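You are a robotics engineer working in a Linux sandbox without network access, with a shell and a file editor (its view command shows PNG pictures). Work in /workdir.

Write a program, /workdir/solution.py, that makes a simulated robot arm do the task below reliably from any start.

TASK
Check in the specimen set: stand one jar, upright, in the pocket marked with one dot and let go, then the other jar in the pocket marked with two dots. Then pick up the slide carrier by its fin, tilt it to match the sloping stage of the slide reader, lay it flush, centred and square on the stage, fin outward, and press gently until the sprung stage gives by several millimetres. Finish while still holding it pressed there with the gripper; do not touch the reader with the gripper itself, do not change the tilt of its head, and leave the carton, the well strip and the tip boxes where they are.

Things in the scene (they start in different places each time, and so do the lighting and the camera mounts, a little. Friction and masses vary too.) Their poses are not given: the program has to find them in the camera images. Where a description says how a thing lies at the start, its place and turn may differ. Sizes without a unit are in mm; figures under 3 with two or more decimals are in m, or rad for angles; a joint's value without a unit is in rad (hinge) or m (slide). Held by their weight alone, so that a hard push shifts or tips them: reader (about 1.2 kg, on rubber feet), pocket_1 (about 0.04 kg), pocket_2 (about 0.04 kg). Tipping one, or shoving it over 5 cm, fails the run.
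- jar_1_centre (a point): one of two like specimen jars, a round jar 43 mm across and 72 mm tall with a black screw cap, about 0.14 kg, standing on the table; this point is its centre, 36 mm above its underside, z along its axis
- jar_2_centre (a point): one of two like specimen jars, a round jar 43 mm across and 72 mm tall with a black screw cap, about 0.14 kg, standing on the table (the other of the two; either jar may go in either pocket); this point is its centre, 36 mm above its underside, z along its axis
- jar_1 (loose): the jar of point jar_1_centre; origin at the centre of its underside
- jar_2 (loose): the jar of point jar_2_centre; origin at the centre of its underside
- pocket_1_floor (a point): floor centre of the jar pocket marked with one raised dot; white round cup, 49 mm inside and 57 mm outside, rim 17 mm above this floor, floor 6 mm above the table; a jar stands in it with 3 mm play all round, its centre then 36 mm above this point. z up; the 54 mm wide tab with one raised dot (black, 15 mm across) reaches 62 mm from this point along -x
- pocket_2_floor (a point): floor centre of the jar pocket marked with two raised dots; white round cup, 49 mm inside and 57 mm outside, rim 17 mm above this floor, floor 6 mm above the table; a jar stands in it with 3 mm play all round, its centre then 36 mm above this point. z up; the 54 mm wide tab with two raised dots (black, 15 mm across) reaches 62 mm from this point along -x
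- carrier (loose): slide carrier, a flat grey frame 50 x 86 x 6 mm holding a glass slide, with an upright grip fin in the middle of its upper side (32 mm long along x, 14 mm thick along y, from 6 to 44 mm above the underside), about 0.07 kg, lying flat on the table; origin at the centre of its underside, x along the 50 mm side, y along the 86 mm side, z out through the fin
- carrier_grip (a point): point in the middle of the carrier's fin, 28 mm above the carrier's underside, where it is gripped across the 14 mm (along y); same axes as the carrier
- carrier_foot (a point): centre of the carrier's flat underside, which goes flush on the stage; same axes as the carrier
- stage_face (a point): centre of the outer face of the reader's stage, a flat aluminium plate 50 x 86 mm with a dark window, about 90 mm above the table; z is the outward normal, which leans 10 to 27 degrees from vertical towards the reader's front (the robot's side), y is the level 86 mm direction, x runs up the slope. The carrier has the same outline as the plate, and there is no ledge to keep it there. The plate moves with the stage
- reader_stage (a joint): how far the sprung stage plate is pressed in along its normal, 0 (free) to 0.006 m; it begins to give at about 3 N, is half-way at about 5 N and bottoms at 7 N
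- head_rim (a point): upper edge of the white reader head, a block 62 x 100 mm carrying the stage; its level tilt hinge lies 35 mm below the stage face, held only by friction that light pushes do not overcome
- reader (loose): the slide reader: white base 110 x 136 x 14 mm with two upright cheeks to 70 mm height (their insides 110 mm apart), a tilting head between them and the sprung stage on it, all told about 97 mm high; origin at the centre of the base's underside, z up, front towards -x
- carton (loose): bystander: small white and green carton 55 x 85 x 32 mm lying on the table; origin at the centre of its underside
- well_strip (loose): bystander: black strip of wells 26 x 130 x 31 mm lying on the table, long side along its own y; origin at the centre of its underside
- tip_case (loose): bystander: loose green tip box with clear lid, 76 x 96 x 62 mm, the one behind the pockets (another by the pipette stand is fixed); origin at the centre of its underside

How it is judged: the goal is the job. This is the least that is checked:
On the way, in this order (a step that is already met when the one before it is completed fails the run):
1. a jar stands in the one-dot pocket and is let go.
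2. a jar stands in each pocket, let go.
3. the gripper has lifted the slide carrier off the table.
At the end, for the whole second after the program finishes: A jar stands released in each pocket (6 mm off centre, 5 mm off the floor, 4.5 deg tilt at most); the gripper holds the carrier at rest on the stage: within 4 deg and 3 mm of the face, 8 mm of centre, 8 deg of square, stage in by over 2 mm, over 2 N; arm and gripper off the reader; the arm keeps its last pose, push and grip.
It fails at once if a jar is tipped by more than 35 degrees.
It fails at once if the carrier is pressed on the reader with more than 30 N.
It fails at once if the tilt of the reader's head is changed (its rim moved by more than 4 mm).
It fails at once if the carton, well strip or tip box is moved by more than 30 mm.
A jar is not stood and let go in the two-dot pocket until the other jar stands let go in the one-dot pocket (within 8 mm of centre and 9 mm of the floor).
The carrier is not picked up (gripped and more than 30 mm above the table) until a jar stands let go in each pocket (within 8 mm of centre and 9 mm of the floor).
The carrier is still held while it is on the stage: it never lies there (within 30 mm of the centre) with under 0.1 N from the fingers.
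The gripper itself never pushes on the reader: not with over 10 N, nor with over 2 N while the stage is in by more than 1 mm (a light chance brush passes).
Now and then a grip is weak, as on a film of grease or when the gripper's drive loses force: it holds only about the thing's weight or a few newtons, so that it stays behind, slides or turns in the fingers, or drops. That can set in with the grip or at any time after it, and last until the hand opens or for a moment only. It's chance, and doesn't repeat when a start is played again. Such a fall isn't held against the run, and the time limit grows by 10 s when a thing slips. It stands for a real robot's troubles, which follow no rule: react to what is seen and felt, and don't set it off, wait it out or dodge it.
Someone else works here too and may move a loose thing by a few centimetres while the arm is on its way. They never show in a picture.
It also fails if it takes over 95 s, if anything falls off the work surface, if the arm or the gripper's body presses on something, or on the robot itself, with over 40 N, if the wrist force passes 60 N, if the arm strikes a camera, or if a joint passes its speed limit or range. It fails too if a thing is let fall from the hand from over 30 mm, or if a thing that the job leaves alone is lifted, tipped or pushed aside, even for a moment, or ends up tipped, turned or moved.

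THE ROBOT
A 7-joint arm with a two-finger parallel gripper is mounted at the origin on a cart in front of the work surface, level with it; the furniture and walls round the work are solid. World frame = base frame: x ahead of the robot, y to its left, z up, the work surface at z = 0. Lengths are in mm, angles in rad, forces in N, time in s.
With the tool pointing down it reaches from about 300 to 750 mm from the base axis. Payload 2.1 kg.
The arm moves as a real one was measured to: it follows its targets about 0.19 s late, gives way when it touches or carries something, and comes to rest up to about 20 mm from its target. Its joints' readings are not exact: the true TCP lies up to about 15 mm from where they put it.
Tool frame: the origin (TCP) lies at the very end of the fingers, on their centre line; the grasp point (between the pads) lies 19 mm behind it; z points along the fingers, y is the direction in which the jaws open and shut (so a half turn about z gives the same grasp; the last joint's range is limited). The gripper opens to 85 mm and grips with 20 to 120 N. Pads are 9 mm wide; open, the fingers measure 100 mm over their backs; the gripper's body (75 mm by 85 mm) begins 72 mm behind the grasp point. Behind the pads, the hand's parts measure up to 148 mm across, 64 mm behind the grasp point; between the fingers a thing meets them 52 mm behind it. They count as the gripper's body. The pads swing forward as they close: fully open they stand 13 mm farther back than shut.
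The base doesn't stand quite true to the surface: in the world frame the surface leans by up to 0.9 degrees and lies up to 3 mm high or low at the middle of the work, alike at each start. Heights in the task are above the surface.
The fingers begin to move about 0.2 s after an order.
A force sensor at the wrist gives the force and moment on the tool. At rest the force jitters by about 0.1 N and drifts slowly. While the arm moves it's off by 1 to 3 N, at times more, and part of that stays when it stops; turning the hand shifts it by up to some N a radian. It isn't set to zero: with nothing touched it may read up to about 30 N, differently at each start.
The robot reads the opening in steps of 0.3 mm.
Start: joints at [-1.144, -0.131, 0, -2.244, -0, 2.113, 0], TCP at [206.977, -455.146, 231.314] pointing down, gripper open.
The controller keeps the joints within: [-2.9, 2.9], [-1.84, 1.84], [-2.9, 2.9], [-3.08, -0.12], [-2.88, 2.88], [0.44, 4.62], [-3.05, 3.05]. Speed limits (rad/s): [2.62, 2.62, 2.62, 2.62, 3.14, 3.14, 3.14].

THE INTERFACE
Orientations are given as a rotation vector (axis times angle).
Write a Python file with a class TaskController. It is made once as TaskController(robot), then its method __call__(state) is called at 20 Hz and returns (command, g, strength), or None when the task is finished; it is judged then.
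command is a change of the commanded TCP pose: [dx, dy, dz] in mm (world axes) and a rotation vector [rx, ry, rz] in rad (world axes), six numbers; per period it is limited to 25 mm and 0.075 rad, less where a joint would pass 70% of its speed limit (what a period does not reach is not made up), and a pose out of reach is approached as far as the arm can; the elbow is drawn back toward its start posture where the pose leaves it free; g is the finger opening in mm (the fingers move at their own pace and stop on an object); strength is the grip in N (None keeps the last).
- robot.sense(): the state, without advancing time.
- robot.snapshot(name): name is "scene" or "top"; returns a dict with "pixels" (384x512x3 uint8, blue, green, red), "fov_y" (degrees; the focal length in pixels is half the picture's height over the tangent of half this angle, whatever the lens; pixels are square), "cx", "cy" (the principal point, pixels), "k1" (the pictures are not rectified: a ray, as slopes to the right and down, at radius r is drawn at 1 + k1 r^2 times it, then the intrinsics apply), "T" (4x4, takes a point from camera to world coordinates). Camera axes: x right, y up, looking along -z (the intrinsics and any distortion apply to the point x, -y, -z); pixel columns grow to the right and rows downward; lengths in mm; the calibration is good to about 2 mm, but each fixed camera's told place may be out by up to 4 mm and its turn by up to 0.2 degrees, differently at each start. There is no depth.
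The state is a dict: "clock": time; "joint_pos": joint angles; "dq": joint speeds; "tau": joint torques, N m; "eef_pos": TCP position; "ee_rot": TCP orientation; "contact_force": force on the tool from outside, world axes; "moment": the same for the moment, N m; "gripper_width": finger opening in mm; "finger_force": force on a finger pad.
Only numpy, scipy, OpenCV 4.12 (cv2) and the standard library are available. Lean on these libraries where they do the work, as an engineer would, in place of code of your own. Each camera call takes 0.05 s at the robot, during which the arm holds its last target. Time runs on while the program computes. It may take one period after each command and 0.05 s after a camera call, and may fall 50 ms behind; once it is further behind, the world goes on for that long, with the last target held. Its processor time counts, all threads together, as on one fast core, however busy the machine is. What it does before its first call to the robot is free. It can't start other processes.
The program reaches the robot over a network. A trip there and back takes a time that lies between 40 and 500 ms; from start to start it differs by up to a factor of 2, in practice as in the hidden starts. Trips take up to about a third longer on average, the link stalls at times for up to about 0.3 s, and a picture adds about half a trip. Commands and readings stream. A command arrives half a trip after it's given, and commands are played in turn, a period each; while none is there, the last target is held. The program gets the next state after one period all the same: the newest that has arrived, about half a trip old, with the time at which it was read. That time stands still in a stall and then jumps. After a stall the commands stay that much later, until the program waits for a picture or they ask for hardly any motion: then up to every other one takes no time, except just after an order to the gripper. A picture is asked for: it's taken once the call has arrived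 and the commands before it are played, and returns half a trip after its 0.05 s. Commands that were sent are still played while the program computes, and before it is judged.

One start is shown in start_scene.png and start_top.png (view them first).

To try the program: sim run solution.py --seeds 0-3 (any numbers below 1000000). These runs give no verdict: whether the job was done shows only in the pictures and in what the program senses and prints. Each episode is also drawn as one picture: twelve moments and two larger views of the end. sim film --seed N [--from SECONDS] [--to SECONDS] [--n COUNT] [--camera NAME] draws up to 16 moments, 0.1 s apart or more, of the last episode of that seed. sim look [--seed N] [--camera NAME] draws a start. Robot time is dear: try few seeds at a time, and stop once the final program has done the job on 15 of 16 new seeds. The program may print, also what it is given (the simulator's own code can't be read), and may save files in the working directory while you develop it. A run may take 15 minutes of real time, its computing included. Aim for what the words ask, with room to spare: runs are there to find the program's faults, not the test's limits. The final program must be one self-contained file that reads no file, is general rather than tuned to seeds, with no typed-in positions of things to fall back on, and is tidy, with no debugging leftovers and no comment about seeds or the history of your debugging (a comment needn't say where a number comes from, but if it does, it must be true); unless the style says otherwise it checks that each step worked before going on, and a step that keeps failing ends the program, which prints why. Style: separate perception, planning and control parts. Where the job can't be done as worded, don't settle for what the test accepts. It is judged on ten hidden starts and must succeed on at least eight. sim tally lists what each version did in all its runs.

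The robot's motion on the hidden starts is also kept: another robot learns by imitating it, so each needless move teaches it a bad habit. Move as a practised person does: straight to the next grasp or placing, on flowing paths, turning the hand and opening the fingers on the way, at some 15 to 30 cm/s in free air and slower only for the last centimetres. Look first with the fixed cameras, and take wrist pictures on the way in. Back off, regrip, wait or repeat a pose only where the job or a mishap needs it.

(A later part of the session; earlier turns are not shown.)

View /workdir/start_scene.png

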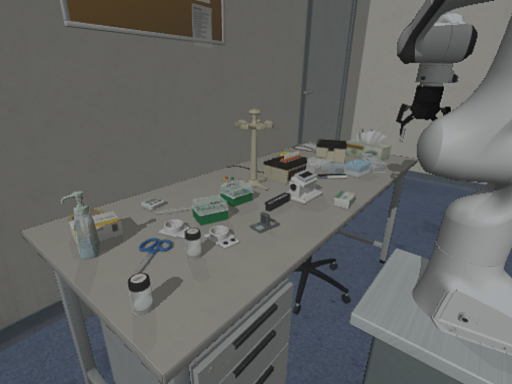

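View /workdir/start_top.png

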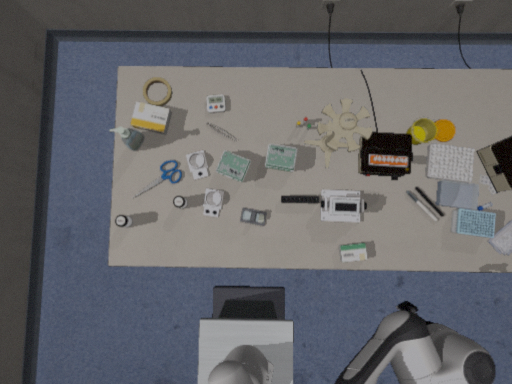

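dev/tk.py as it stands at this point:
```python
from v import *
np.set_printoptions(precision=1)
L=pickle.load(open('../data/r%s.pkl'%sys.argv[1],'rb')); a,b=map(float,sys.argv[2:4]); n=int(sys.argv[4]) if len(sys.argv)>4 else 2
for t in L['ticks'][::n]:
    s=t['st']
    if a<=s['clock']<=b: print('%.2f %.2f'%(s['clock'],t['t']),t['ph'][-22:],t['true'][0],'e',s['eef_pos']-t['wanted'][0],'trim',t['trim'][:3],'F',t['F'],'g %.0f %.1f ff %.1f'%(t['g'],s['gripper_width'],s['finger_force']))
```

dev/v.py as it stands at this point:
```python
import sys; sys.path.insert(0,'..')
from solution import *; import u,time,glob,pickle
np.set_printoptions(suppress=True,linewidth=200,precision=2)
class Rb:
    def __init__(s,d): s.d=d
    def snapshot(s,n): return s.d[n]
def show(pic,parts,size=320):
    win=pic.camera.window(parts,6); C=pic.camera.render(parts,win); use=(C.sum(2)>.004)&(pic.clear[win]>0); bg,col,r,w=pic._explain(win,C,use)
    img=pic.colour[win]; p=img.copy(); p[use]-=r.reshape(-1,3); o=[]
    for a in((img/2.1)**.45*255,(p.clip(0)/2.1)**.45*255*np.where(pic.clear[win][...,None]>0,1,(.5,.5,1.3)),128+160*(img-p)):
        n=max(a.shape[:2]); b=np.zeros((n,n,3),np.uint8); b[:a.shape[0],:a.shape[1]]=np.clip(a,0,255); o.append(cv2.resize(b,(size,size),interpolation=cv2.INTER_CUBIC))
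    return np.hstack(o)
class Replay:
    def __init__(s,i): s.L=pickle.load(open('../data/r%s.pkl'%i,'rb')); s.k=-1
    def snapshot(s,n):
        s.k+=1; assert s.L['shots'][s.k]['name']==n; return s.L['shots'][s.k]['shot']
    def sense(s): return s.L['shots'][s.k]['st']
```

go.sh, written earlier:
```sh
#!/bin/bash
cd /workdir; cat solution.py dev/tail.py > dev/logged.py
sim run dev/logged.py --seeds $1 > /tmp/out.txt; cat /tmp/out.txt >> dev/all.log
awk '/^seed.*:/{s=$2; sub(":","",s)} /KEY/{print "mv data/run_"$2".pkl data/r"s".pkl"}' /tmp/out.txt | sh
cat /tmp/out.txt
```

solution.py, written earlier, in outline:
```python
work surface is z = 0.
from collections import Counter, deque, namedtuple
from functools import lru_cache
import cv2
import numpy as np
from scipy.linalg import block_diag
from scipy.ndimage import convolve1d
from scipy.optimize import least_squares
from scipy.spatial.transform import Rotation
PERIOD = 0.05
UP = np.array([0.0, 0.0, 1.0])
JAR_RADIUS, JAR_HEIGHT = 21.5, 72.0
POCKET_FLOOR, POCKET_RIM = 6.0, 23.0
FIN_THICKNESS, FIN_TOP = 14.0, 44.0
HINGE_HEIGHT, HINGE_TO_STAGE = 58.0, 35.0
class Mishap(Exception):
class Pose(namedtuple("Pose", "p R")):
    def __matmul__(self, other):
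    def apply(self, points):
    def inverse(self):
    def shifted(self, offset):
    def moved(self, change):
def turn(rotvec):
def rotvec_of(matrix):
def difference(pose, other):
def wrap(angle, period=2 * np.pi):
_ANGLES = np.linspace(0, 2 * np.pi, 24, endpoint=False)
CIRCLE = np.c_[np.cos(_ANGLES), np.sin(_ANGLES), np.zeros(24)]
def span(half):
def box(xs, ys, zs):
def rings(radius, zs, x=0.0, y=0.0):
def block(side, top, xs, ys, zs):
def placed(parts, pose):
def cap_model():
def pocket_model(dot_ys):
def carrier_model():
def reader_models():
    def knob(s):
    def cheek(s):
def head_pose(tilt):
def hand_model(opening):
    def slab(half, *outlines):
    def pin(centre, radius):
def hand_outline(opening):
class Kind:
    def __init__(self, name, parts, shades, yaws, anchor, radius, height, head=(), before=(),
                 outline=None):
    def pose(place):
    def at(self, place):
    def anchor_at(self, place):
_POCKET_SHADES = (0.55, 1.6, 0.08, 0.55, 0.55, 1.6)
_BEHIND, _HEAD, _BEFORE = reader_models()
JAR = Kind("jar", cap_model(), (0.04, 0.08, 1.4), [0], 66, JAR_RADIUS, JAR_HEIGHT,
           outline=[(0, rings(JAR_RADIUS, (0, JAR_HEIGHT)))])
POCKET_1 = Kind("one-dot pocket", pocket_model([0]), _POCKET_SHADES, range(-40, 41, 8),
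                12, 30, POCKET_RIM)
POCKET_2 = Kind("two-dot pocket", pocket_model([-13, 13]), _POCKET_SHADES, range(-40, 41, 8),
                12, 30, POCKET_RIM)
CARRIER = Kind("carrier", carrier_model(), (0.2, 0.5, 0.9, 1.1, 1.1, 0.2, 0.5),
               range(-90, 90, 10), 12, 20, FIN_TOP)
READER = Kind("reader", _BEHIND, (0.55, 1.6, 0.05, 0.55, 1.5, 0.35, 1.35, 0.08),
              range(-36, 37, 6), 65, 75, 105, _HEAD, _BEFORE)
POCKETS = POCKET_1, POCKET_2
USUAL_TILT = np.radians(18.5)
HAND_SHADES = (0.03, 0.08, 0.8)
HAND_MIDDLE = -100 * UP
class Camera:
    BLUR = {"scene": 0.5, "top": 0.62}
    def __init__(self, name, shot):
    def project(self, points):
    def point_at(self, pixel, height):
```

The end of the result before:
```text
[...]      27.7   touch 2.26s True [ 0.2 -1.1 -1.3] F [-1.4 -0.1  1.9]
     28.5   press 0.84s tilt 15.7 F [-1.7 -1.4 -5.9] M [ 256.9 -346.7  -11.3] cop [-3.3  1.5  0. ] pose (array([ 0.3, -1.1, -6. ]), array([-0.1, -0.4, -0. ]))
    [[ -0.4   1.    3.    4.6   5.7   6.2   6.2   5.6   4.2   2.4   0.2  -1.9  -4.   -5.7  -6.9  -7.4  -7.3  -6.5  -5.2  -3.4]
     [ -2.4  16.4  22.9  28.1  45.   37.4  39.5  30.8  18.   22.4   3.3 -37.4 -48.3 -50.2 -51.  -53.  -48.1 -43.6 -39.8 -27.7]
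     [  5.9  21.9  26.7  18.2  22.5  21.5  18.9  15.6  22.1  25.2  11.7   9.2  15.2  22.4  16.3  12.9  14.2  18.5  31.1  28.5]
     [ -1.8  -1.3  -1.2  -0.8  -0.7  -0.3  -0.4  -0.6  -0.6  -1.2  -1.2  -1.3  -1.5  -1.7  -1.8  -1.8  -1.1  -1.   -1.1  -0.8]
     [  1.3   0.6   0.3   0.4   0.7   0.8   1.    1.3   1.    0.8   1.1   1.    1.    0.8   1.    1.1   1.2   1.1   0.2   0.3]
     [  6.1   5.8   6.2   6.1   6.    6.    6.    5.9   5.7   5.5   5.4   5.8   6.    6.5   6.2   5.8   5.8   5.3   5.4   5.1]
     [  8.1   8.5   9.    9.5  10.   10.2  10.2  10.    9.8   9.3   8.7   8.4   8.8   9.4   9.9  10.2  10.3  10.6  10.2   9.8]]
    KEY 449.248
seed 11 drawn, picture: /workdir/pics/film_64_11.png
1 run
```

```bash
cd /workdir/dev; ./go.sh 4-10 | grep -v -E "close_in 0.[01]|drawn|KEY"
```

```text
seed 4: ran (28.23 s, 0.89 s of it while the program computed)
  peaks (forces smoothed over 0.04 s; joint_speed as a share of its limit): {'wrist_N': 7.43, 'joint_speed': 0.51}
  printed:
      4.0 hand [ 2.1 -0.3  3.2] [-0.   0.1 -0.2] v [-4.2  9.  -4.9] cpu 0.04
      6.0   grip True 0.55s w 38.5 ff 51.3 [ 0.5  0.3 -0.6]
      7.7 hand [ 0.2  0.  -1. ] [0.3 0.2 0.5] v [-0.7  0.3 -1.2] cpu 0.02
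      7.7   inhand [-0.1  0.  36.9] same  cpu 0.00
      9.2   touch 1.56s True [0.4 0.9 0.4] F [-0.9 -0.5  3.4]
     11.1 hand [0.5 0.4 2.2] [0.1 0.2 0.3] v [ 0.2  0.1 -0. ] cpu 0.04
     12.8   grip True 0.55s w 38.9 ff 52.9 [ 0.9 -0.1 -0.3]
     15.1 hand [-0.3 -0.3  0.1] [0.1 0.1 0.2] v [-0.3  0.5 -0.8] cpu 0.02
     15.1   inhand [-0.4  0.  35.2] same  cpu 0.00
     16.9   touch 1.72s True [0.4 0.4 0.7] F [-0.6 -0.1  2.7]
     19.1 hand [-0.8  0.1  4.4] [-0.2 -0.2 -0. ] v [-0.5  0.8 -0.6] cpu 0.03
     20.9   grip True 0.55s w 12.3 ff 50.6 [-0.1 -0.7 -0.5]
     23.2 hand [-0.8 -0.7  0.4] [-0.3 -0.1  0.9] v [-1.4 -3.4 -0.4] cpu 0.06
     23.2   inhand [ 0.2  0.  12.7] same ((0.75, 4.5), 0.015152459, [0.024010053, 0.096540324, 0.13122237]) cpu 0.04
     25.4   touch 2.17s True [-0.3 -0.1 -1.6] F [-1.2  0.7  2. ]
     26.8   press 1.36s tilt 18.8 F [-1.5 -0.7 -5.9] M [  44.6 -309.5   18.2] cop [ -3.6 -18.1   0. ] pose (array([ 1.1, -0.3, -6.7]), array([ 0. , -0.4, -0.1]))
seed 5: ran (32.18 s, 0.95 s of it while the program computed)
  peaks (forces smoothed over 0.04 s; joint_speed as a share of its limit): {'wrist_N': 8.75, 'joint_speed': 0.45}
  printed:
      4.7 hand [-0.8  1.  -0.9] [-0.   0.1 -0.5] v [-4.3  9.8 -3. ] cpu 0.03
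      6.5   grip True 0.55s w 38.5 ff 52.3 [0.5 1.1 0.2]
      9.3 hand [-1.  -0.8 -3.4] [ 0.   0.1 -0.4] v [ 0.2 -2.7 -0.2] cpu 0.06
      9.3   inhand [ 0.1  0.  34.8] same  cpu 0.00
     10.5   touch 1.15s True [-0.2  0.2 18.2] F [-2.1  0.5  6.5]
    Trying again: the jar came down on the pocket's rim.
     11.9 hand [-0.1  0.1  0.1] [-0.1 -0.3 -0.2] v [ 0.4 -1.8  0.4] cpu 0.02
     11.9   inhand [ 0.2  0.  34.9] same  cpu 0.00
     13.4   touch 1.50s True [0.9 0.4 2.5] F [-0.7 -0.1  2.7]
     15.9 hand [-0.1  0.1 -1.3] [0.1 0.2 0.1] v [0.1 0.7 0.1] cpu 0.03
     17.8   grip True 0.55s w 38.9 ff 43.5 [-1.   0.9 -8. ]
     19.4 hand [ 0.2 -0.   1.7] [0.1 0.  0.2] v [ 0.4 -1.3  0.4] cpu 0.02
     19.4   inhand [-0.2  0.  33.8] same  cpu 0.00
     20.8   touch 1.47s True [0.4 1.9 5.6] F [-1.4 -0.4  4.1]
     23.4 hand [-2.2 -0.5  5.2] [-0.2 -0.5 -0.3] v [-1.2 -6.3  0.3] cpu 0.03
     25.2   grip True 0.54s w 12.3 ff 51.8 [ 0.6 -0.2 -0.1]
     27.3 hand [ 3.3  1.6 -8.4] [0.  0.  0.6] v [-0.3 -1.2  0.3] cpu 0.06
     27.3   inhand [-0.1  0.  12.3] same ((0.0, 0.0), 0.0, [0.13097906, 0.084377386, 0.15418907]) cpu 0.03
     29.2   touch 1.88s True [-0.8 -0.7 -0.9] F [-1.   0.4  2.1]
     30.7   press 1.50s tilt 17.1 F [-0.8 -0.8 -5.7] M [ 151.  -218.    26.5] cop [-10.2  -1.4   0. ] pose (array([ 0.6, -1.6, -6. ]), array([-0.1, -0.4,  0.1]))
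seed 6: ran (33.88 s, 0.97 s of it while the program computed)
  peaks (forces smoothed over 0.04 s; joint_speed as a share of its limit): {'wrist_N': 6.3, 'joint_speed': 0.51}
  printed:
      5.1 hand [-0.1  2.4  0.4] [-0.1 -0.1  0.2] v [-2.1  9.8 -3.7] cpu 0.04
      7.1   grip True 0.60s w 38.9 ff 51.6 [-0.  -0.2  0.5]
     10.2 hand [-1.3 -0.9 -0.6] [0.6 0.3 0.1] v [-0.7 -3.1 -1. ] cpu 0.02
     10.2   inhand [ 0.2  0.  35.2] same  cpu 0.00
     11.9   touch 1.62s True [0.4 0.6 2.4] F [-0.1  0.   2.4]
     14.4 hand [ 0.1 -0.3 -0.1] [-0.1  0.3 -0.4] v [0.2 1.7 1.1] cpu 0.03
     16.5   grip True 0.60s w 38.9 ff 53.5 [0.4 1.1 0.5]
     18.6 hand [ 0.1 -0.2 -1.2] [ 0.4  0.5 -0.2] v [ 0.2 -0.6  0.2] cpu 0.02
     18.6   inhand [-1.   0.  35.5] same  cpu 0.00
     21.5   touch 2.88s True [0.6 0.9 0.8] F [-0.3  0.   2.3]
     23.9 hand [-0.  -0.   3.7] [-0.2 -0.4  0.2] v [-0.9 -1.9  2.1] cpu 0.04
     25.9   grip True 0.58s w 12.3 ff 51.4 [ 1.3 -1.2  0.6]
     29.1 hand [-1.  -0.1  1.7] [ 0.1 -0.2  0.7] v [-2.1 -4.7 -0.6] cpu 0.05
     29.1   inhand [-0.1 -0.  12.8] same ((0.0, 6.0), 0.029889697, [0.01323514, 0.11483629, 0.13896245]) cpu 0.03
     31.0   touch 1.93s True [-0.6  0.  -0.1] F [-1.5  0.9  2.2]
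     32.3   press 1.30s tilt 23.5 F [-1.7 -0.7 -6.2] M [ 139.3 -269.    35.9] cop [ 5.9 -0.1  0. ] pose (array([ 0.7, -0.8, -4.8]), array([-0.1, -0.3,  0. ]))
seed 7: ran (29.27 s, 0.62 s of it while the program computed)
  peaks (forces smoothed over 0.04 s; joint_speed as a share of its limit): {'wrist_N': 8.54, 'joint_speed': 0.59}
  printed:
      4.2 hand [0.8 0.4 2.1] [-0.3 -0.2 -0.4] v [-1.5  9.6 -3. ] cpu 0.05
      6.1   grip True 0.55s w 38.5 ff 53.1 [ 0.3  0.5 -1.1]
      7.7 hand [-0.4  0.  -3.2] [0.7 0.5 0.2] v [ 0.6 -0.5  0.7] cpu 0.05
      7.7   inhand [-0.7  0.  36.8] same  cpu 0.00
      9.2   touch 1.53s True [0.2 1.4 1.2] F [-0.5 -0.   2.5]
     11.4 hand [0.2 0.4 0.6] [-0.2 -0.  -0.2] v [-0.3  0.4  0.3] cpu 0.04
     13.5   grip True 0.55s w 39.2 ff 52.1 [ 1.5 -0.2  0.2]
     16.7 hand [-0.9 -0.6  0.9] [0.3 0.1 0.6] v [-1.  -3.7 -2.2] cpu 0.03
     16.7   inhand [-0.5  0.  34.4] same  cpu 0.00
     18.1   touch 1.44s True [0.1 0.2 1.6] F [-1.1  0.2  4.1]
     20.1 hand [-0.2  0.1  0.8] [-0.   0.3 -0.8] v [ 0.7 -2.4  0.3] cpu 0.02
     21.8   grip True 0.55s w 12.3 ff 51.0 [ 0.7 -0.6 -0.3]
     24.6 hand [0.6 0.4 1.8] [-0.2 -0.1  0. ] v [ 0.4 -2.9 -1.7] cpu 0.02
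     24.6   inhand [-0.3 -0.  12.8] same ((-0.75, 1.5), 0.0018634005, [0.10601905, 0.092912525, 0.15260814]) cpu 0.02
     26.3   touch 1.72s True [-0.5 -0.4 -0.4] F [-1.6  0.6  2. ]
     27.8   press 1.50s tilt 17.0 F [-1.  -1.1 -6. ] M [ 334.9 -229.5    9.2] cop [-2.4 20.   0. ] pose (array([ 0.6, -1.7, -6.1]), array([-0.2, -0.5,  0.1]))
seed 8: ran (31.67 s, 1.06 s of it while the program computed)
  peaks (forces smoothed over 0.04 s; joint_speed as a share of its limit): {'wrist_N': 8.1, 'joint_speed': 0.41}; upsets: ['jar_1 was moved 16 mm at 4.5 s']
  printed:
      4.7 hand [0.2 0.8 0.6] [-0.1  0.   0.2] v [ 1.1 10.9 -3.1] cpu 0.06
      4.7   again jar True [493.7 275.8] MOVED [ 8.9 13. ] [0.] score 0.90 view 1.00 cpu 0.01
      7.0   grip True 0.60s w 39.9 ff 30.0 [-0.3  2.3 -7.4]
      8.4 hand [ 0.3 -0.9  3.2] [0.2 0.2 0.1] v [0.3 0.2 0.3] cpu 0.04
      8.4   inhand [ 0.3  0.  33.6] same  cpu 0.00
     10.2   touch 1.79s True [0.2 0.3 1.5] F [-0.6 -0.2  3.4]
     12.6 hand [-0.2 -0.3 -0.9] [0.1 0.3 0.1] v [-1.8 -0.6  0.6] cpu 0.02
     14.8   grip True 0.64s w 38.5 ff 52.6 [ 0.1  0.9 -2.5]
     17.2 hand [-0.8 -0.6  3.2] [-0.2  0.1  0.2] v [-0.6 -3.8 -0.3] cpu 0.02
     17.2   inhand [-0.1  0.  36.4] same  cpu 0.00
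     18.8   touch 1.56s True [0.3 0.1 3. ] F [-1.2  0.4  5.1]
     21.2 hand [-0.5  0.1  1.2] [-0.1 -0.2  0.4] v [0.3 2.1 0.9] cpu 0.05
     21.2   again carrier True [456.6 123.5] d [ 1.4 -0.7] [2.1] score 0.75 view 1.00 cpu 0.03
     23.2   grip True 0.60s w 12.6 ff 37.9 [ -2.5   2.7 -10.3]
    Trying again: the hand met something on its way.
     26.9 hand [ 0.1  0.9 -0.5] [ 0.  -0.3  0.3] v [ -5.3 -11.2  -5.4] cpu 0.02
     26.9   inhand [-0.1 -0.  11.9] same ((1.5, 0.0), 0.003821419, [0.16703074, 0.080678426, 0.100961596]) cpu 0.03
     28.7   touch 1.88s True [-0.6 -0.5 -0. ] F [-1.6  0.5  1.9]
     30.1   press 1.40s tilt 20.8 F [-1.1 -0.4 -6.2] M [ 258.9 -149.3   -5.1] cop [ 9.2 30.1  0. ] pose (array([ 1.1, -2.2, -4.9]), array([-0.2, -0.5,  0.1]))
seed 9: ran (31.35 s, 0.86 s of it while the program computed)
  peaks (forces smoothed over 0.04 s; joint_speed as a share of its limit): {'wrist_N': 7.07, 'joint_speed': 0.3}; upsets: ['jar_1 was moved 22 mm at 4.4 s']
  printed:
      5.0 hand [0.7 3.5 3.2] [-0.  -0.2  0.1] v [-6.6  8.3 -9.2] cpu 0.07
      5.0   again jar True [353.1 424.8] MOVED [-19.3 -10.7] [0.] score 0.86 view 1.00 cpu 0.02
      7.1   grip True 0.55s w 38.5 ff 53.4 [0.3 0.2 0.4]
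      9.6 hand [-0.4 -0.5  0.3] [ 0.1  0.3 -0.4] v [-0.4 -0.1 -0.8] cpu 0.02
      9.6   inhand [ 0.2  0.  35.6] same  cpu 0.00
     11.0   touch 1.44s True [ 0.4 -0.2  1.8] F [-1.2 -0.3  4.8]
     13.2 hand [-0.2  0.  -0.5] [0.1 0.3 0.3] v [-0.4  1.6  0.8] cpu 0.03
     14.9   grip True 0.55s w 39.2 ff 52.0 [ 0.8 -0.3 -0. ]
     17.9 hand [-0.3 -0.8 -0.2] [0.3 0.3 0.1] v [-0.  -1.6 -0.9] cpu 0.05
     17.9   inhand [-0.7  0.  35.3] same  cpu 0.00
     19.6   touch 1.75s True [ 0.7 -0.   1.1] F [-0.4 -0.1  2.4]
     22.3 hand [-0.  -0.4  4.1] [ 0.1  0.2 -0.3] v [ 0.2 -0.1  0.4] cpu 0.04
     24.1   grip True 0.56s w 12.3 ff 51.8 [-0.7  0.1 -0.5]
     26.7 hand [ 0.  -0.4  2. ] [ 0.1 -0.1  0.2] v [-1.9 -4.  -1. ] cpu 0.04
     26.7   inhand [-0.1 -0.  12.6] same ((0.75, 0.0), 0.010229505, [0.13028547, 0.12327157, 0.17055991]) cpu 0.02
     28.5   touch 1.78s True [-0.6 -0.3 -0.5] F [-0.7  0.2  2.1]
     29.9   press 1.40s tilt 14.2 F [-1.2 -0.7 -6. ] M [ 244.1 -238.1   -9.2] cop [-4.3 18.7  0. ] pose (array([ 0.8, -1.4, -5.9]), array([-0.1, -0.4, -0.1]))
seed 10: ran (30.52 s, 1.0 s of it while the program computed)
  peaks (forces smoothed over 0.04 s; joint_speed as a share of its limit): {'wrist_N': 5.98, 'joint_speed': 0.27}
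  printed:
      4.9 hand [0.3 1.2 3. ] [-0.1 -0.2 -0. ] v [-2.6 10.  -6.4] cpu 0.05
      6.9   grip True 0.65s w 38.9 ff 52.8 [ 0.1  1.6 -4.4]
      9.5 hand [ 0.2 -0.4 -0.2] [ 0.1  0.4 -0. ] v [ 1.1 -1.4  1.9] cpu 0.02
      9.5   inhand [-0.2  0.  35.7] same  cpu 0.00
     11.0   touch 1.56s True [ 0.5 -0.6  1.3] F [-1.7 -0.7  6.4]
     13.0 hand [ 0.  -0.  -0.1] [ 0.2  0.1 -0. ] v [-0.4 -0.2 -0.4] cpu 0.02
     14.9   grip True 0.55s w 38.9 ff 53.2 [ 0.7 -0.   0.4]
     17.4 hand [-0.3 -0.8 -0.2] [ 0.1  0.2 -0.4] v [-1.  -3.6 -1.2] cpu 0.01
     17.4   inhand [-0.5 -0.  35.4] same  cpu 0.00
     19.1   touch 1.67s True [ 0.8 -0.1  0.6] F [-0.7 -0.   2.4]
     21.4 hand [-0.1 -0.2 -0.7] [-0.1  0.1 -0.1] v [-0.4 -0.9 -0.9] cpu 0.01
     23.2   grip True 0.56s w 12.3 ff 50.1 [-0.4  0.4  0.1]
     25.9 hand [-1.7 -0.5  4.7] [-0.2 -0.7  0.3] v [ 2.   3.2 -1.5] cpu 0.05
     25.9   inhand [-0.2 -0.  12.9] same ((0.0, 0.0), 0.0, [0.09134776, 0.13327673, 0.16608313]) cpu 0.04
     28.0   touch 2.07s True [ 0.4  0.5 -1.3] F [-1.4  0.7  1.9]
     29.0   press 1.00s tilt 24.9 F [-1.3 -0.6 -5.9] M [ 107.5 -395.9   11.6] cop [-26.4  -1.1   0. ] pose (array([ 1.5,  0.1, -6.1]), array([-0. , -0.6, -0. ]))
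7 run
```

```bash
cd /workdir/dev; export OMP_NUM_THREADS=1 OPENBLAS_NUM_THREADS=1; python3 tk.py 8 23 24.2 1; python3 tk.py 5 20.2 21.5 1
cat > pool.py <<'E'
from v import *
from multiprocessing import Pool
import solution
def one(i):
    R=Replay(i); ms=[]; ou=Registration.update; ctx={}
    oh,op=Registration.hand_sensitivity,Registration.pair_sensitivity
    def hs(s,j): ctx['p']=s.hand(j).apply(HAND_MIDDLE); ctx['R']=s.hand(j).R; return oh(s,j)
    def ps(s,p): ctx['p']=p; return op(s,p)
    def upd(s,rows,z,n):
        p=ctx['p']; X=np.zeros((len(z),7))
        def lens(c):
            l=(p-c.pose.p)@c.pose.R; r2=(l[0]**2+l[1]**2)/l[2]**2; d=c.pose.R[:,:2]@l[:2]; return np.c_[d,d*r2]
        sc,tp=s.cameras['scene'],s.cameras['top']
        if len(z)==6:
            ray=p-sc.pose.p; X[:3,0:2]=lens(sc); X[:3,4]=ray; X[:3,5]=ray*(ray@ctx['R'][:,1])**2/(ray@ray); X[:3,6]=ray*(R.sense()['gripper_width']<50)
        else:
            lv=lambda c:np.c_[np.eye(2),-(p-c.pose.p)[:2]/(p-c.pose.p)[2]]
            X[:,0:2]=-lv(sc)@lens(sc); X[:,2:4]=lv(tp)@lens(tp)
        ms.append((rows,z+rows@(s.mean-m0),n,X)); return ou(s,rows,z,n)
    Registration.update,Registration.hand_sensitivity,Registration.pair_sensitivity=upd,hs,ps
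    P=Perception(R); m0=P.registration.mean.copy(); C=P.registration.cov.copy(); C[:18,:18]-=np.tile(np.diag(Registration.BASE_SPREAD**2),(3,3)); C[18:,18:]=0; P.survey(); P.jars=[]
    while R.k+1<len(R.L['shots']):
        if R.L['shots'][R.k+1]['name']=='top': R.k+=1
        else: P.look()
    Registration.update,Registration.hand_sensitivity,Registration.pair_sensitivity=ou,oh,op
    return np.vstack([m[0] for m in ms]),np.hstack([m[1] for m in ms]),block_diag(*[m[2] for m in ms]),np.vstack([m[3] for m in ms]),C,[len(m[1]) for m in ms],P.scene.camera.told,P.top.camera.told
D=Pool(4).map(one,eval(sys.argv[1]))
S=np.zeros((25,10)); S[:18,:3]=np.tile(np.eye(6)[:,2:5],(3,1)); S[18:,3:]=np.eye(7)
for name,ex in(('none',[1e-7]*11),('all',[.005,.01,.005,.01,.005,.01,.005,.003,.003,.003,.003]),('f',[.005,1e-7,.005,1e-7,.005,.01,1e-7,.003,.003,.003,.003])):
  for js in(0,.02,.05):
    sig=np.r_[2,.003,.003,[.005]*7,ex]; A=np.diag(sig**-2.); b=0; c=0; n=0; ld=0
    for H,z,N,X,C,_,st,tt in D:
        C=C.copy(); C[18:,18:]=np.eye(7)*np.radians(js)**2
        rot=lambda t,sl:H[:,sl]@carry_twist(Registration.PIVOT-t.p)[:,3:]@t.R[:,:2]
        G=np.c_[H@S,X,rot(st,np.s_[0:6]),rot(tt,np.s_[6:12])]; W=np.linalg.inv(H@C@H.T+N); A=A+G.T@W@G; b=b+G.T@W@z; c+=z@W@z; n+=len(z); ld-=np.linalg.slogdet(W)[1]
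    x=np.linalg.solve(A,b); sd=np.sqrt(np.diag(np.linalg.inv(A))); print(name,js,'chi0 %.0f chi %.0f n %d nll %.0f'%(c,c-b@x,n,c-b@x+ld))
    if js==0:
        for y in(x,sd): print('   ',y[:3]*[1,1e3,1e3],np.degrees(y[3:10]),y[10:]*1e3)
E
python3 pool.py "range(12)"
```

```text
23.05 23.05 pick/grip [456.6 123.1  11.7] e [ 0.  -0.4 -0.2] trim [-0.3  0.4 -1.2] F [-0.2 -0.9  0.2] g 0 41.6 ff 0.0
23.09 23.10 pick/grip [456.6 123.   11.8] e [ 0.  -0.4 -0.2] trim [-0.3  0.4 -1.2] F [-0.3 -0.9  0.2] g 0 36.1 ff 0.0
23.15 23.15 pick/grip [456.6 123.1  11.7] e [-0.  -0.4 -0.3] trim [-0.3  0.4 -1.2] F [-0.2 -0.9  0.3] g 0 27.3 ff 0.0
23.20 23.20 pick/grip [456.6 123.1  11.8] e [ 0.  -0.3 -0.2] trim [-0.3  0.5 -1.2] F [-0.2 -0.8  0.2] g 0 19.8 ff 0.0
23.25 23.25 recover/move [456.6 123.1  11.8] e [ 0.   0.  -0.4] trim [-0.3  0.5 -1.2] F [-3.2 -0.6 10. ] g 0 12.6 ff 37.9
23.30 23.30 recover/move [457.1 123.3  12.4] e [ 0.5  0.1 -1.2] trim [-0.3  0.5 -1.2] F [-3.1 -0.6  9.8] g 0 12.3 ff 50.9
23.35 23.35 recover/move [457.2 123.3  12.4] e [ 0.6  0.2 -4.2] trim [-0.4  0.4 -1.2] F [ 0.1  0.1 -0.7] g 0 12.3 ff 50.9
23.40 23.40 recover/move [457.2 123.3  12.4] e [ 0.5  0.3 -8.4] trim [-0.4  0.4 -1.2] F [ 0.   0.2 -0.9] g 0 12.3 ff 50.9
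23.44 23.45 recover/move [457.2 123.3  12.4] e [  0.4   0.5 -12.9] trim [-0.5  0.4 -1.2] F [-0.   0.2 -0.9] g 0 12.3 ff 50.9
23.50 23.50 recover/move [457.1 123.4  12.4] e [  0.4   0.7 -17.2] trim [-0.5  0.4 -1.2] F [-0.   0.1 -0.9] g 0 12.3 ff 50.9
23.55 23.55 recover/move [457.1 123.4  12.4] e [  0.3   0.8 -20.9] trim [-0.5  0.4 -1.2] F [ 0.1  0.  -0.8] g 0 12.3 ff 50.9
23.60 23.60 recover/move [457.3 123.4  12.7] e [  0.4   1.  -22.9] trim [-0.6  0.4 -1.2] F [-0.1  0.1 -1.2] g 0 12.3 ff 50.9
23.65 23.65 recover/move [457.4 123.4  14.1] e [  0.6   1.  -22.5] trim [-0.6  0.4 -1.2] F [-0.1  0.2 -1.8] g 0 12.3 ff 50.9
23.70 23.70 recover/move [457.6 123.2  17.1] e [  0.7   0.8 -19.7] trim [-0.7  0.4 -1.2] F [-0.   0.3 -1.8] g 0 12.3 ff 50.9
23.75 23.75 carrier/approach/carry [457.7 123.   21.3] e [  0.9   0.5 -15.6] trim [-0.7  0.4 -1.2] F [ 0.4  0.  -0.6] g 0 12.3 ff 50.9
23.80 23.80 carrier/approach/carry [457.7 122.9  26.1] e [  1.    0.2 -11.3] trim [-0.8  0.4 -1.2] F [ 1.1 -0.  -0.2] g 0 12.3 ff 50.9
23.85 23.85 carrier/approach/carry [457.8 122.8  30.7] e [ 1.1 -0.  -8. ] trim [-0.9  0.4 -1.2] F [ 0.6 -0.1 -0.1] g 0 12.3 ff 50.9
23.90 23.90 carrier/approach/carry [457.8 122.8  34.5] e [ 1.1 -0.1 -6.6] trim [-1.   0.4 -1.2] F [ 0.1 -0.5  0.4] g 0 12.3 ff 50.9
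23.94 23.95 carrier/approach/carry [457.8 122.9  36.6] e [ 1.1 -0.1 -8.5] trim [-1.1  0.4 -1.2] F [ 0.3 -0.5  1.1] g 0 12.3 ff 50.9
24.00 24.00 carrier/approach/carry [457.8 123.   37.8] e [  1.1   0.1 -12.8] trim [-1.1  0.4 -1.3] F [ 0.1 -0.4  0.9] g 0 12.3 ff 50.9
24.04 24.05 carrier/approach/carry [457.7 123.   37.8] e [  0.9   0.3 -19.9] trim [-1.2  0.4 -1.3] F [ 0.2 -0.4  0.1] g 0 12.3 ff 50.9
24.10 24.10 carrier/approach/carry [457.3 123.   37.6] e [  0.5   0.6 -28.3] trim [-1.3  0.4 -1.3] F [ 0.4 -0.3 -0.3] g 0 12.3 ff 50.9
24.15 24.15 carrier/approach/carry [457.2 123.   37.9] e [  0.3   0.8 -37.1] trim [-1.3  0.4 -1.3] F [ 0.3 -0.4 -0.4] g 0 12.3 ff 50.9
24.19 24.20 carrier/approach/carry [457.2 123.   38.7] e [  0.2   1.  -45.6] trim [-1.3  0.4 -1.3] F [ 0.  -0.3 -0.7] g 0 12.3 ff 50.9
20.23 20.23 stand_jar/touch_down [535.1 144.1  70.3] e [-0.1 -0.7 12.2] trim [ 0.4  1.4 -0.5] F [-0.4 -0.1 -0.2] g 0 38.5 ff 51.3
20.27 20.28 stand_jar/touch_down [535.3 144.   68. ] e [ 0.2 -0.8 12. ] trim [ 0.4  1.4 -0.5] F [-0.6  0.1 -0.4] g 0 38.5 ff 51.3
20.32 20.33 stand_jar/touch_down [535.5 144.   65.6] e [ 0.4 -0.8 11.9] trim [ 0.4  1.4 -0.5] F [-0.3  0.  -0.3] g 0 38.5 ff 51.3
20.37 20.38 stand_jar/touch_down [535.6 144.2  63.7] e [ 0.4 -0.6 12.2] trim [ 0.4  1.4 -0.5] F [-0.3 -0.  -0.2] g 0 38.5 ff 51.3
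20.42 20.43 stand_jar/touch_down [535.7 144.4  61.4] e [ 0.5 -0.4 12.2] trim [ 0.4  1.4 -0.5] F [-0.4 -0.  -0.4] g 0 38.5 ff 51.3
20.48 20.48 stand_jar/touch_down [535.5 144.7  58.7] e [ 0.4 -0.  11.8] trim [ 0.4  1.4 -0.5] F [-1.3  0.7  0.6] g 0 38.5 ff 13.6
20.52 20.53 stand_jar/touch_down [535.6 145.   56.6] e [ 0.5  0.3 11.8] trim [ 0.3  1.3 -0.5] F [-1.1  0.8  1. ] g 0 35.8 ff 54.8
20.57 20.58 stand_jar/touch_down [535.7 145.1  54.8] e [ 0.5  0.3 11.7] trim [ 0.3  1.3 -0.5] F [-0.1  0.2  0.3] g 0 35.8 ff 54.8
20.62 20.63 stand_jar/touch_down [535.7 145.2  52.3] e [ 0.5  0.4 10.6] trim [ 0.3  1.2 -0.5] F [-0.3  0.2 -0. ] g 0 35.8 ff 54.8
20.67 20.68 stand_jar/touch_down [535.7 145.2  50.4] e [0.5 0.4 9.8] trim [ 0.3  1.2 -0.5] F [-0.6 -0.1 -0.3] g 0 35.8 ff 54.8
20.73 20.73 stand_jar/touch_down [535.7 145.2  47.9] e [0.5 0.5 8.2] trim [ 0.3  1.1 -0.5] F [-0.6 -0.6 -0.1] g 0 35.8 ff 54.8
20.77 20.78 stand_jar/touch_down [535.7 145.3  46.1] e [0.5 0.6 7.1] trim [ 0.2  1.1 -0.5] F [-0.4 -0.5 -0.3] g 0 35.8 ff 54.8
20.82 20.83 stand_jar/touch_down [536.5 145.5  45.3] e [1.3 0.9 7. ] trim [ 0.2  1.  -0.5] F [-0.8 -0.3  1.8] g 0 35.8 ff 55.5
20.88 20.88 stand_jar/release [536.8 145.7  45.4] e [1.6 1.  7.1] trim [ 0.2  1.  -0.5] F [-1.4 -0.4  4.1] g 68 35.8 ff 55.6
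20.93 20.93 stand_jar/release [536.8 145.6  45.4] e [1.6 1.  7.1] trim [ 0.2  1.  -0.5] F [-1.5 -0.3  4. ] g 68 35.8 ff 55.5
20.98 20.98 stand_jar/release [536.9 145.7  45.4] e [1.7 1.  7.1] trim [ 0.2  1.  -0.5] F [-1.6 -0.2  4.2] g 68 35.8 ff 55.6
21.02 21.03 stand_jar/release [536.9 145.6  45.4] e [1.7 1.  7.1] trim [ 0.2  1.  -0.5] F [-1.7 -0.2  4.5] g 68 35.8 ff 55.6
21.07 21.08 stand_jar/release [536.8 145.7  45.4] e [1.6 1.  7. ] trim [ 0.2  1.  -0.5] F [-1.7 -0.2  5. ] g 68 35.8 ff 55.8
21.12 21.13 stand_jar/release [536.8 145.6  45.4] e [1.6 1.  7. ] trim [ 0.2  1.  -0.5] F [-1.8 -0.2  5.5] g 68 35.8 ff 55.8
21.18 21.18 stand_jar/release [536.8 145.6  45.3] e [1.6 1.  7. ] trim [ 0.2  1.  -0.5] F [-1.7 -0.1  6. ] g 68 35.8 ff 55.9
21.23 21.23 stand_jar/release [536.8 145.6  45.3] e [1.6 1.  6.9] trim [ 0.2  1.  -0.5] F [-0.8  0.   4.2] g 68 37.2 ff 24.8
21.27 21.28 pick/approach/reach [536.5 145.5  44.6] e [1.3 0.9 6.2] trim [ 0.1  1.  -0.9] F [ 1.5  0.3 -1.9] g 68 43.0 ff 0.0
21.32 21.33 pick/approach/reach [536.2 145.3  43.3] e [0.9 0.8 4.4] trim [-0.   0.9 -1.3] F [ 1.7  0.5 -2. ] g 68 50.5 ff 0.0
21.38 21.38 pick/approach/reach [535.7 145.1  41.6] e [0.5 0.6 1.4] trim [-0.1  0.8 -1.6] F [ 1.8  0.8 -2.3] g 68 59.0 ff 0.0
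21.43 21.43 pick/approach/reach [535.4 145.   40.3] e [ 0.1  0.6 -2.5] trim [-0.1  0.8 -1.7] F [ 1.5  0.5 -2.5] g 68 66.5 ff 0.0
21.48 21.48 pick/approach/reach [535.3 145.   39.3] e [-0.   0.6 -7.4] trim [-0.1  0.8 -1.8] F [ 1.5  0.2 -2.8] g 68 67.9 ff 0.0
none 0 chi0 289 chi 250 n 580 nll -1641
    [0.03 0.71 0.14] [-0.26 -0.04  0.36  0.12  0.03 -0.28  0.02] [-0. -0.  0.  0. -0. -0. -0.  0. -0. -0.  0.]
    [0.65 0.59 0.97] [0.11 0.05 0.11 0.07 0.08 0.09 0.1 ] [0. 0. 0. 0. 0. 0. 0. 0. 0. 0. 0.]
none 0.02 chi0 287 chi 249 n 580 nll -1639
none 0.05 chi0 279 chi 244 n 580 nll -1631
all 0 chi0 289 chi 230 n 580 nll -1660
    [-1.45  0.68  0.91] [-0.22 -0.05  0.28  0.09  0.05 -0.21 -0.03] [-1.24  7.55  1.9   5.49 -1.24 -0.78 -0.05  1.29 -0.19 -1.24  2.09]
    [0.85 0.8  1.14] [0.13 0.05 0.11 0.09 0.08 0.1  0.11] [0.98 5.49 1.63 7.88 1.34 3.35 0.82 0.87 0.96 1.06 1.08]
all 0.02 chi0 287 chi 229 n 580 nll -1658
all 0.05 chi0 279 chi 225 n 580 nll -1651
f 0 chi0 289 chi 232 n 580 nll -1658
    [-1.37  0.63  1.03] [-0.23 -0.05  0.29  0.1   0.06 -0.2  -0.04] [-0.79  0.    1.81  0.   -1.26 -0.88 -0.    1.3  -0.12 -1.06  1.98]
    [0.84 0.77 1.12] [0.12 0.05 0.11 0.08 0.08 0.09 0.11] [0.89 0.   1.54 0.   1.01 3.3  0.   0.85 0.94 1.04 1.08]
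f 0.02 chi0 287 chi 231 n 580 nll -1656
f 0.05 chi0 279 chi 227 n 580 nll -1649
```

```bash
cd /workdir/dev; export OMP_NUM_THREADS=1 OPENBLAS_NUM_THREADS=1; cat > t7.py <<'E'
from v import *
np.set_printoptions(precision=1)
O=[]
for i in eval(sys.argv[1]):
    R=Replay(i); P=Perception(R); P.survey(); P.jars=[]; out={}; held={}; ev={e[1]:e for e in R.L['ev'] if e[0]=='inhand' and e[2]=='jar'}
    while R.k+1<len(R.L['shots']):
        if R.L['shots'][R.k+1]['name']=='top': R.k+=1; continue
        P.look()
        if R.k in ev:
            ih=Pose(*ev[R.k][3]); P._hide_for(P.hand.p); b=P.hand@ih
            f=P.scene.fit(lambda x:placed(JAR.parts,b.shifted(P.scene.camera.pose.R[:,:2]@x)),np.zeros(2),(1,1)); P.in_front.append(placed(JAR.outline,b))
            held.setdefault(int(np.argmin([apart(p.place,b.p) for p in P.pockets])),f.x); continue
        for k,p in enumerate(P.pockets):
            m=lambda x:placed(JAR.parts,p.pose.shifted(np.r_[x,6])); P._hide_for(p.place,p)
            if P.scene.best_shift(m([0,0]),JAR.shades,2)[0]>.6 and P.scene.share_in_view(m([0,0]))>.9: out[k]=P.scene.fit(m,np.zeros(2),(1,1)).x
    for k in out: print(i,k,P.pockets[k].place[:2],'jar-pocket',out[k],'held cam xy',held.get(k)); O.append(np.r_[out[k],held[k]])
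print(np.mean(O,0),np.std(O,0))
E
python3 t7.py "range(12)"
```

```text
0 0 [632.   49.1] jar-pocket [ 4.2 -0.5] held cam xy [-0.1 -0.4]
0 1 [514.3 158.6] jar-pocket [1.9 0.3] held cam xy [-0.5 -0.2]
1 0 [503.  -44.7] jar-pocket [ 3.  -0.2] held cam xy [-1.7 -0.1]
1 1 [580.9 174.7] jar-pocket [ 2.5 -0.5] held cam xy [ 0.1 -0.3]
2 0 [551.3 -47.2] jar-pocket [ 1.9 -0.2] held cam xy [ 1.6 -1.4]
2 1 [574.1 119.1] jar-pocket [ 1.6 -1.1] held cam xy [ 0.2 -2.6]
3 0 [492.9 223.9] jar-pocket [ 0.4 -0.3] held cam xy [ 0.  -0.5]
3 1 [596.8  -3.5] jar-pocket [ 3.2 -0.6] held cam xy [-3.2 -0.1]
4 0 [564.9 187.5] jar-pocket [1.3 0.7] held cam xy [ 0.5 -0.4]
4 1 [630.7  94.1] jar-pocket [ 1.4 -1.3] held cam xy [0.7 0.2]
5 0 [542.8  -2.9] jar-pocket [4.7 0.5] held cam xy [-5.7  0.4]
5 1 [535.2 144.6] jar-pocket [0.4 1.5] held cam xy [-0.3 -0.1]
6 0 [571.  -15.9] jar-pocket [ 4.7 -2.1] held cam xy [ 2.  -0.7]
6 1 [694.8  92.1] jar-pocket [ 3.4 -1.6] held cam xy [0.7 0.7]
7 0 [543.1 203.6] jar-pocket [ 2.1 -0.3] held cam xy [ 0.3 -0.5]
7 1 [570.2 -19.8] jar-pocket [ 4.2 -1.3] held cam xy [-2.8 -0.8]
8 0 [626.4  81.1] jar-pocket [ 2.5 -0.5] held cam xy [ 0.1 -0.2]
8 1 [525.2 -84.8] jar-pocket [ 6.  -4.5] held cam xy [-2.5  1.7]
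9 0 [554.6 199.3] jar-pocket [ 1.8 -1.1] held cam xy [ 0.6 -0.1]
9 1 [539.8 -27.9] jar-pocket [ 2.5 -0.6] held cam xy [-0.  -0.1]
10 0 [606.9  86.6] jar-pocket [ 2.1 -2.5] held cam xy [ 0.1 -0.2]
10 1 [543.4 -36.2] jar-pocket [ 2.4 -2.5] held cam xy [-1.9  0.1]
11 0 [608.3 129.9] jar-pocket [ 1.4 -0. ] held cam xy [-0.8 -0.1]
11 1 [554.  -28.5] jar-pocket [ 2.8 -1.2] held cam xy [-0.  -0.1]
[ 2.6 -0.8 -0.5 -0.2] [1.4 1.2 1.7 0.7]
```

```bash
cd /workdir/dev; export OMP_NUM_THREADS=1 OPENBLAS_NUM_THREADS=1; cat > ov.py <<'E'
from v import *
ims=[]
for a in sys.argv[1:]:
    i,k=map(int,a.split(':')); R=Replay(i); P=Perception(R); P.survey(); J=P.jars; P.jars=[]; ev={e[1]:e for e in R.L['ev'] if e[0]=='inhand'}
    while R.k<k:
        if R.L['shots'][R.k+1]['name']=='top': R.k+=1
        else: P.look()
    im=cv2.resize(cv2.convertScaleAbs(R.L['shots'][k]['shot']['pixels'],alpha=1.4),None,fx=9,fy=9,interpolation=cv2.INTER_CUBIC)
    parts=sum([[p.kind.at(p.place)[j] for j in(2,3,-2,-3)] for p in P.pockets],[])+[placed(hand_outline(round(R.sense()['gripper_width'],1)),P.hand)[j] for j in(-2,-3)]
    if k in ev: parts+=placed(JAR.parts[:1]+JAR.outline if ev[k][2]=='jar' else CARRIER.parts[:2],P.hand@Pose(*ev[k][3]))
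    for p in parts: cv2.polylines(im,[cv2.convexHull(np.int32((P.scene.camera.project(p[1])+.5)*9))],True,(0,0,255))
    ims.append(u.crop(im,*(9*P.scene.camera.project(P.hand.p-22*UP)),299,660))
cv2.imwrite('/tmp/a.png',u.mont(ims,3))
E
python3 ov.py 5:3 5:4 5:6 5:7 3:5 8:5; python3 tk.py 5 10.1 11 1 | cut -c1-130
```

View /tmp/a.png

```text
10.13 10.13 stand_jar/touch_down [542.2  -2.1  76.3] e [-0.5  0.6 12.8] trim [-0.7  0.5 -0.7] F [ 0.1 -0.   0.3] g 0 37.5 ff 50.0
10.18 10.18 stand_jar/touch_down [542.4  -2.3  74.1] e [-0.4  0.4 12.8] trim [-0.6  0.5 -0.7] F [0.2 0.2 0.1] g 0 37.5 ff 50.0
10.23 10.23 stand_jar/touch_down [542.4  -2.4  71.8] e [-0.4  0.3 12.8] trim [-0.6  0.5 -0.7] F [ 0.3 -0.  -0.1] g 0 37.5 ff 50.0
10.28 10.28 stand_jar/touch_down [542.5  -2.5  69.5] e [-0.3  0.2 12.8] trim [-0.6  0.4 -0.7] F [ 0.1 -0.4 -0.5] g 0 37.5 ff 50.0
10.33 10.33 stand_jar/touch_down [542.5  -2.5  67.2] e [-0.3  0.1 12.7] trim [-0.6  0.4 -0.7] F [-0.2 -0.3 -0.2] g 0 37.5 ff 50.0
10.38 10.38 stand_jar/touch_down [542.5  -2.7  65. ] e [-0.3  0.  12.7] trim [-0.5  0.4 -0.7] F [-0.2 -0.1 -0.1] g 0 37.5 ff 50.0
10.43 10.43 stand_jar/touch_down [542.5  -2.7  62.7] e [-0.2 -0.  12.7] trim [-0.5  0.4 -0.7] F [-0.4  0.2 -0.3] g 0 37.5 ff 50.0
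10.48 10.48 stand_jar/touch_down [542.6  -2.8  60.5] e [-0.2 -0.1 12.7] trim [-0.5  0.4 -0.7] F [-0.3  0.5 -0.3] g 0 37.5 ff 50.0
10.53 10.53 recover/brake [542.7  -2.7  59. ] e [-0. -0. 13.] trim [-0.5  0.3 -0.7] F [-2.1  0.5  6.5] g 0 37.5 ff 52.1
10.58 10.58 recover/brake [543.4  -2.6  59. ] e [ 0.6  0.  14.4] trim [-0.5  0.3 -0.7] F [-3.3  0.4 11. ] g 0 37.5 ff 51.2
10.63 10.63 recover/brake [543.8  -2.6  59.1] e [ 1.1  0.1 15.5] trim [-0.6  0.3 -0.7] F [-2.3  0.1  8.4] g 0 37.5 ff 51.2
10.68 10.68 recover/brake [544.1  -2.5  59.2] e [ 1.3  0.1 16. ] trim [-0.7  0.3 -0.7] F [-2.4  0.   8.2] g 0 37.5 ff 51.2
10.73 10.73 recover/move [544.4  -2.5  59.2] e [ 1.6  0.2 15.6] trim [-0.8  0.3 -0.9] F [-0.1 -0.2  0.5] g 0 37.5 ff 51.3
10.78 10.78 recover/move [544.6  -2.4  59.1] e [ 1.8  0.3 14. ] trim [-0.9  0.2 -1.2] F [-0.1 -0.2  1.2] g 0 37.5 ff 51.4
10.83 10.83 recover/move [544.8  -2.4  59.1] e [ 2.1  0.3 11. ] trim [-1.1  0.2 -1.7] F [-0.3 -0.1  1.3] g 0 37.5 ff 51.3
10.88 10.88 recover/move [545.   -2.4  59.1] e [2.2 0.5 6.9] trim [-1.3  0.2 -2.4] F [-0.4 -0.1  1.5] g 0 37.5 ff 51.4
10.93 10.93 recover/move [545.1  -2.4  59.1] e [2.2 0.6 2.3] trim [-1.4  0.2 -3.2] F [-0.5 -0.2  1.6] g 0 37.5 ff 51.3
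10.98 10.98 recover/move [545.1  -2.4  59.1] e [ 2.3  0.7 -2. ] trim [-1.6  0.2 -4.2] F [-0.4 -0.1  1.5] g 0 37.5 ff 51.4
```

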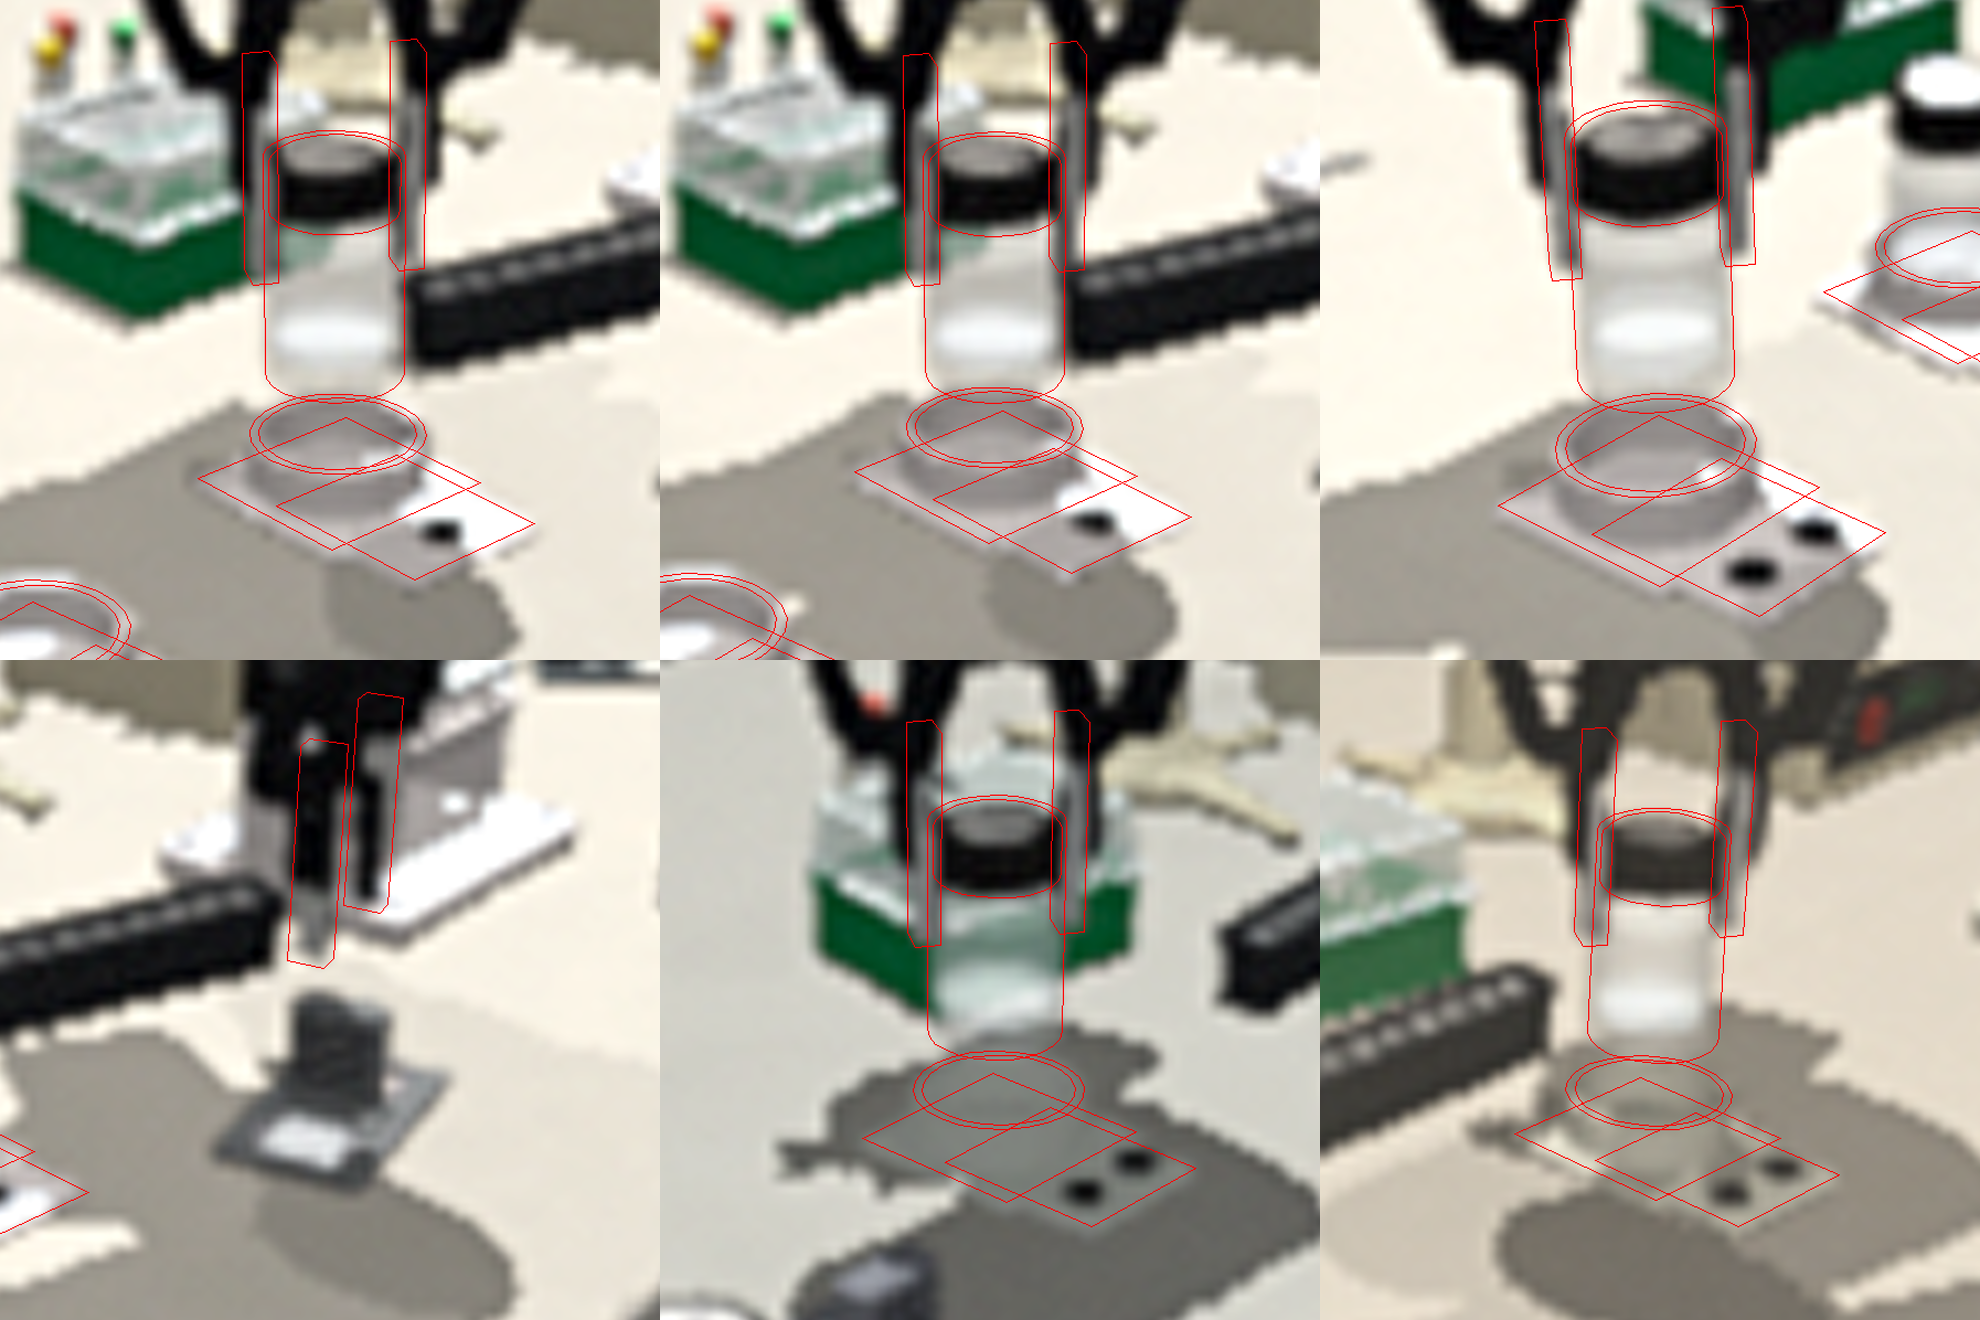

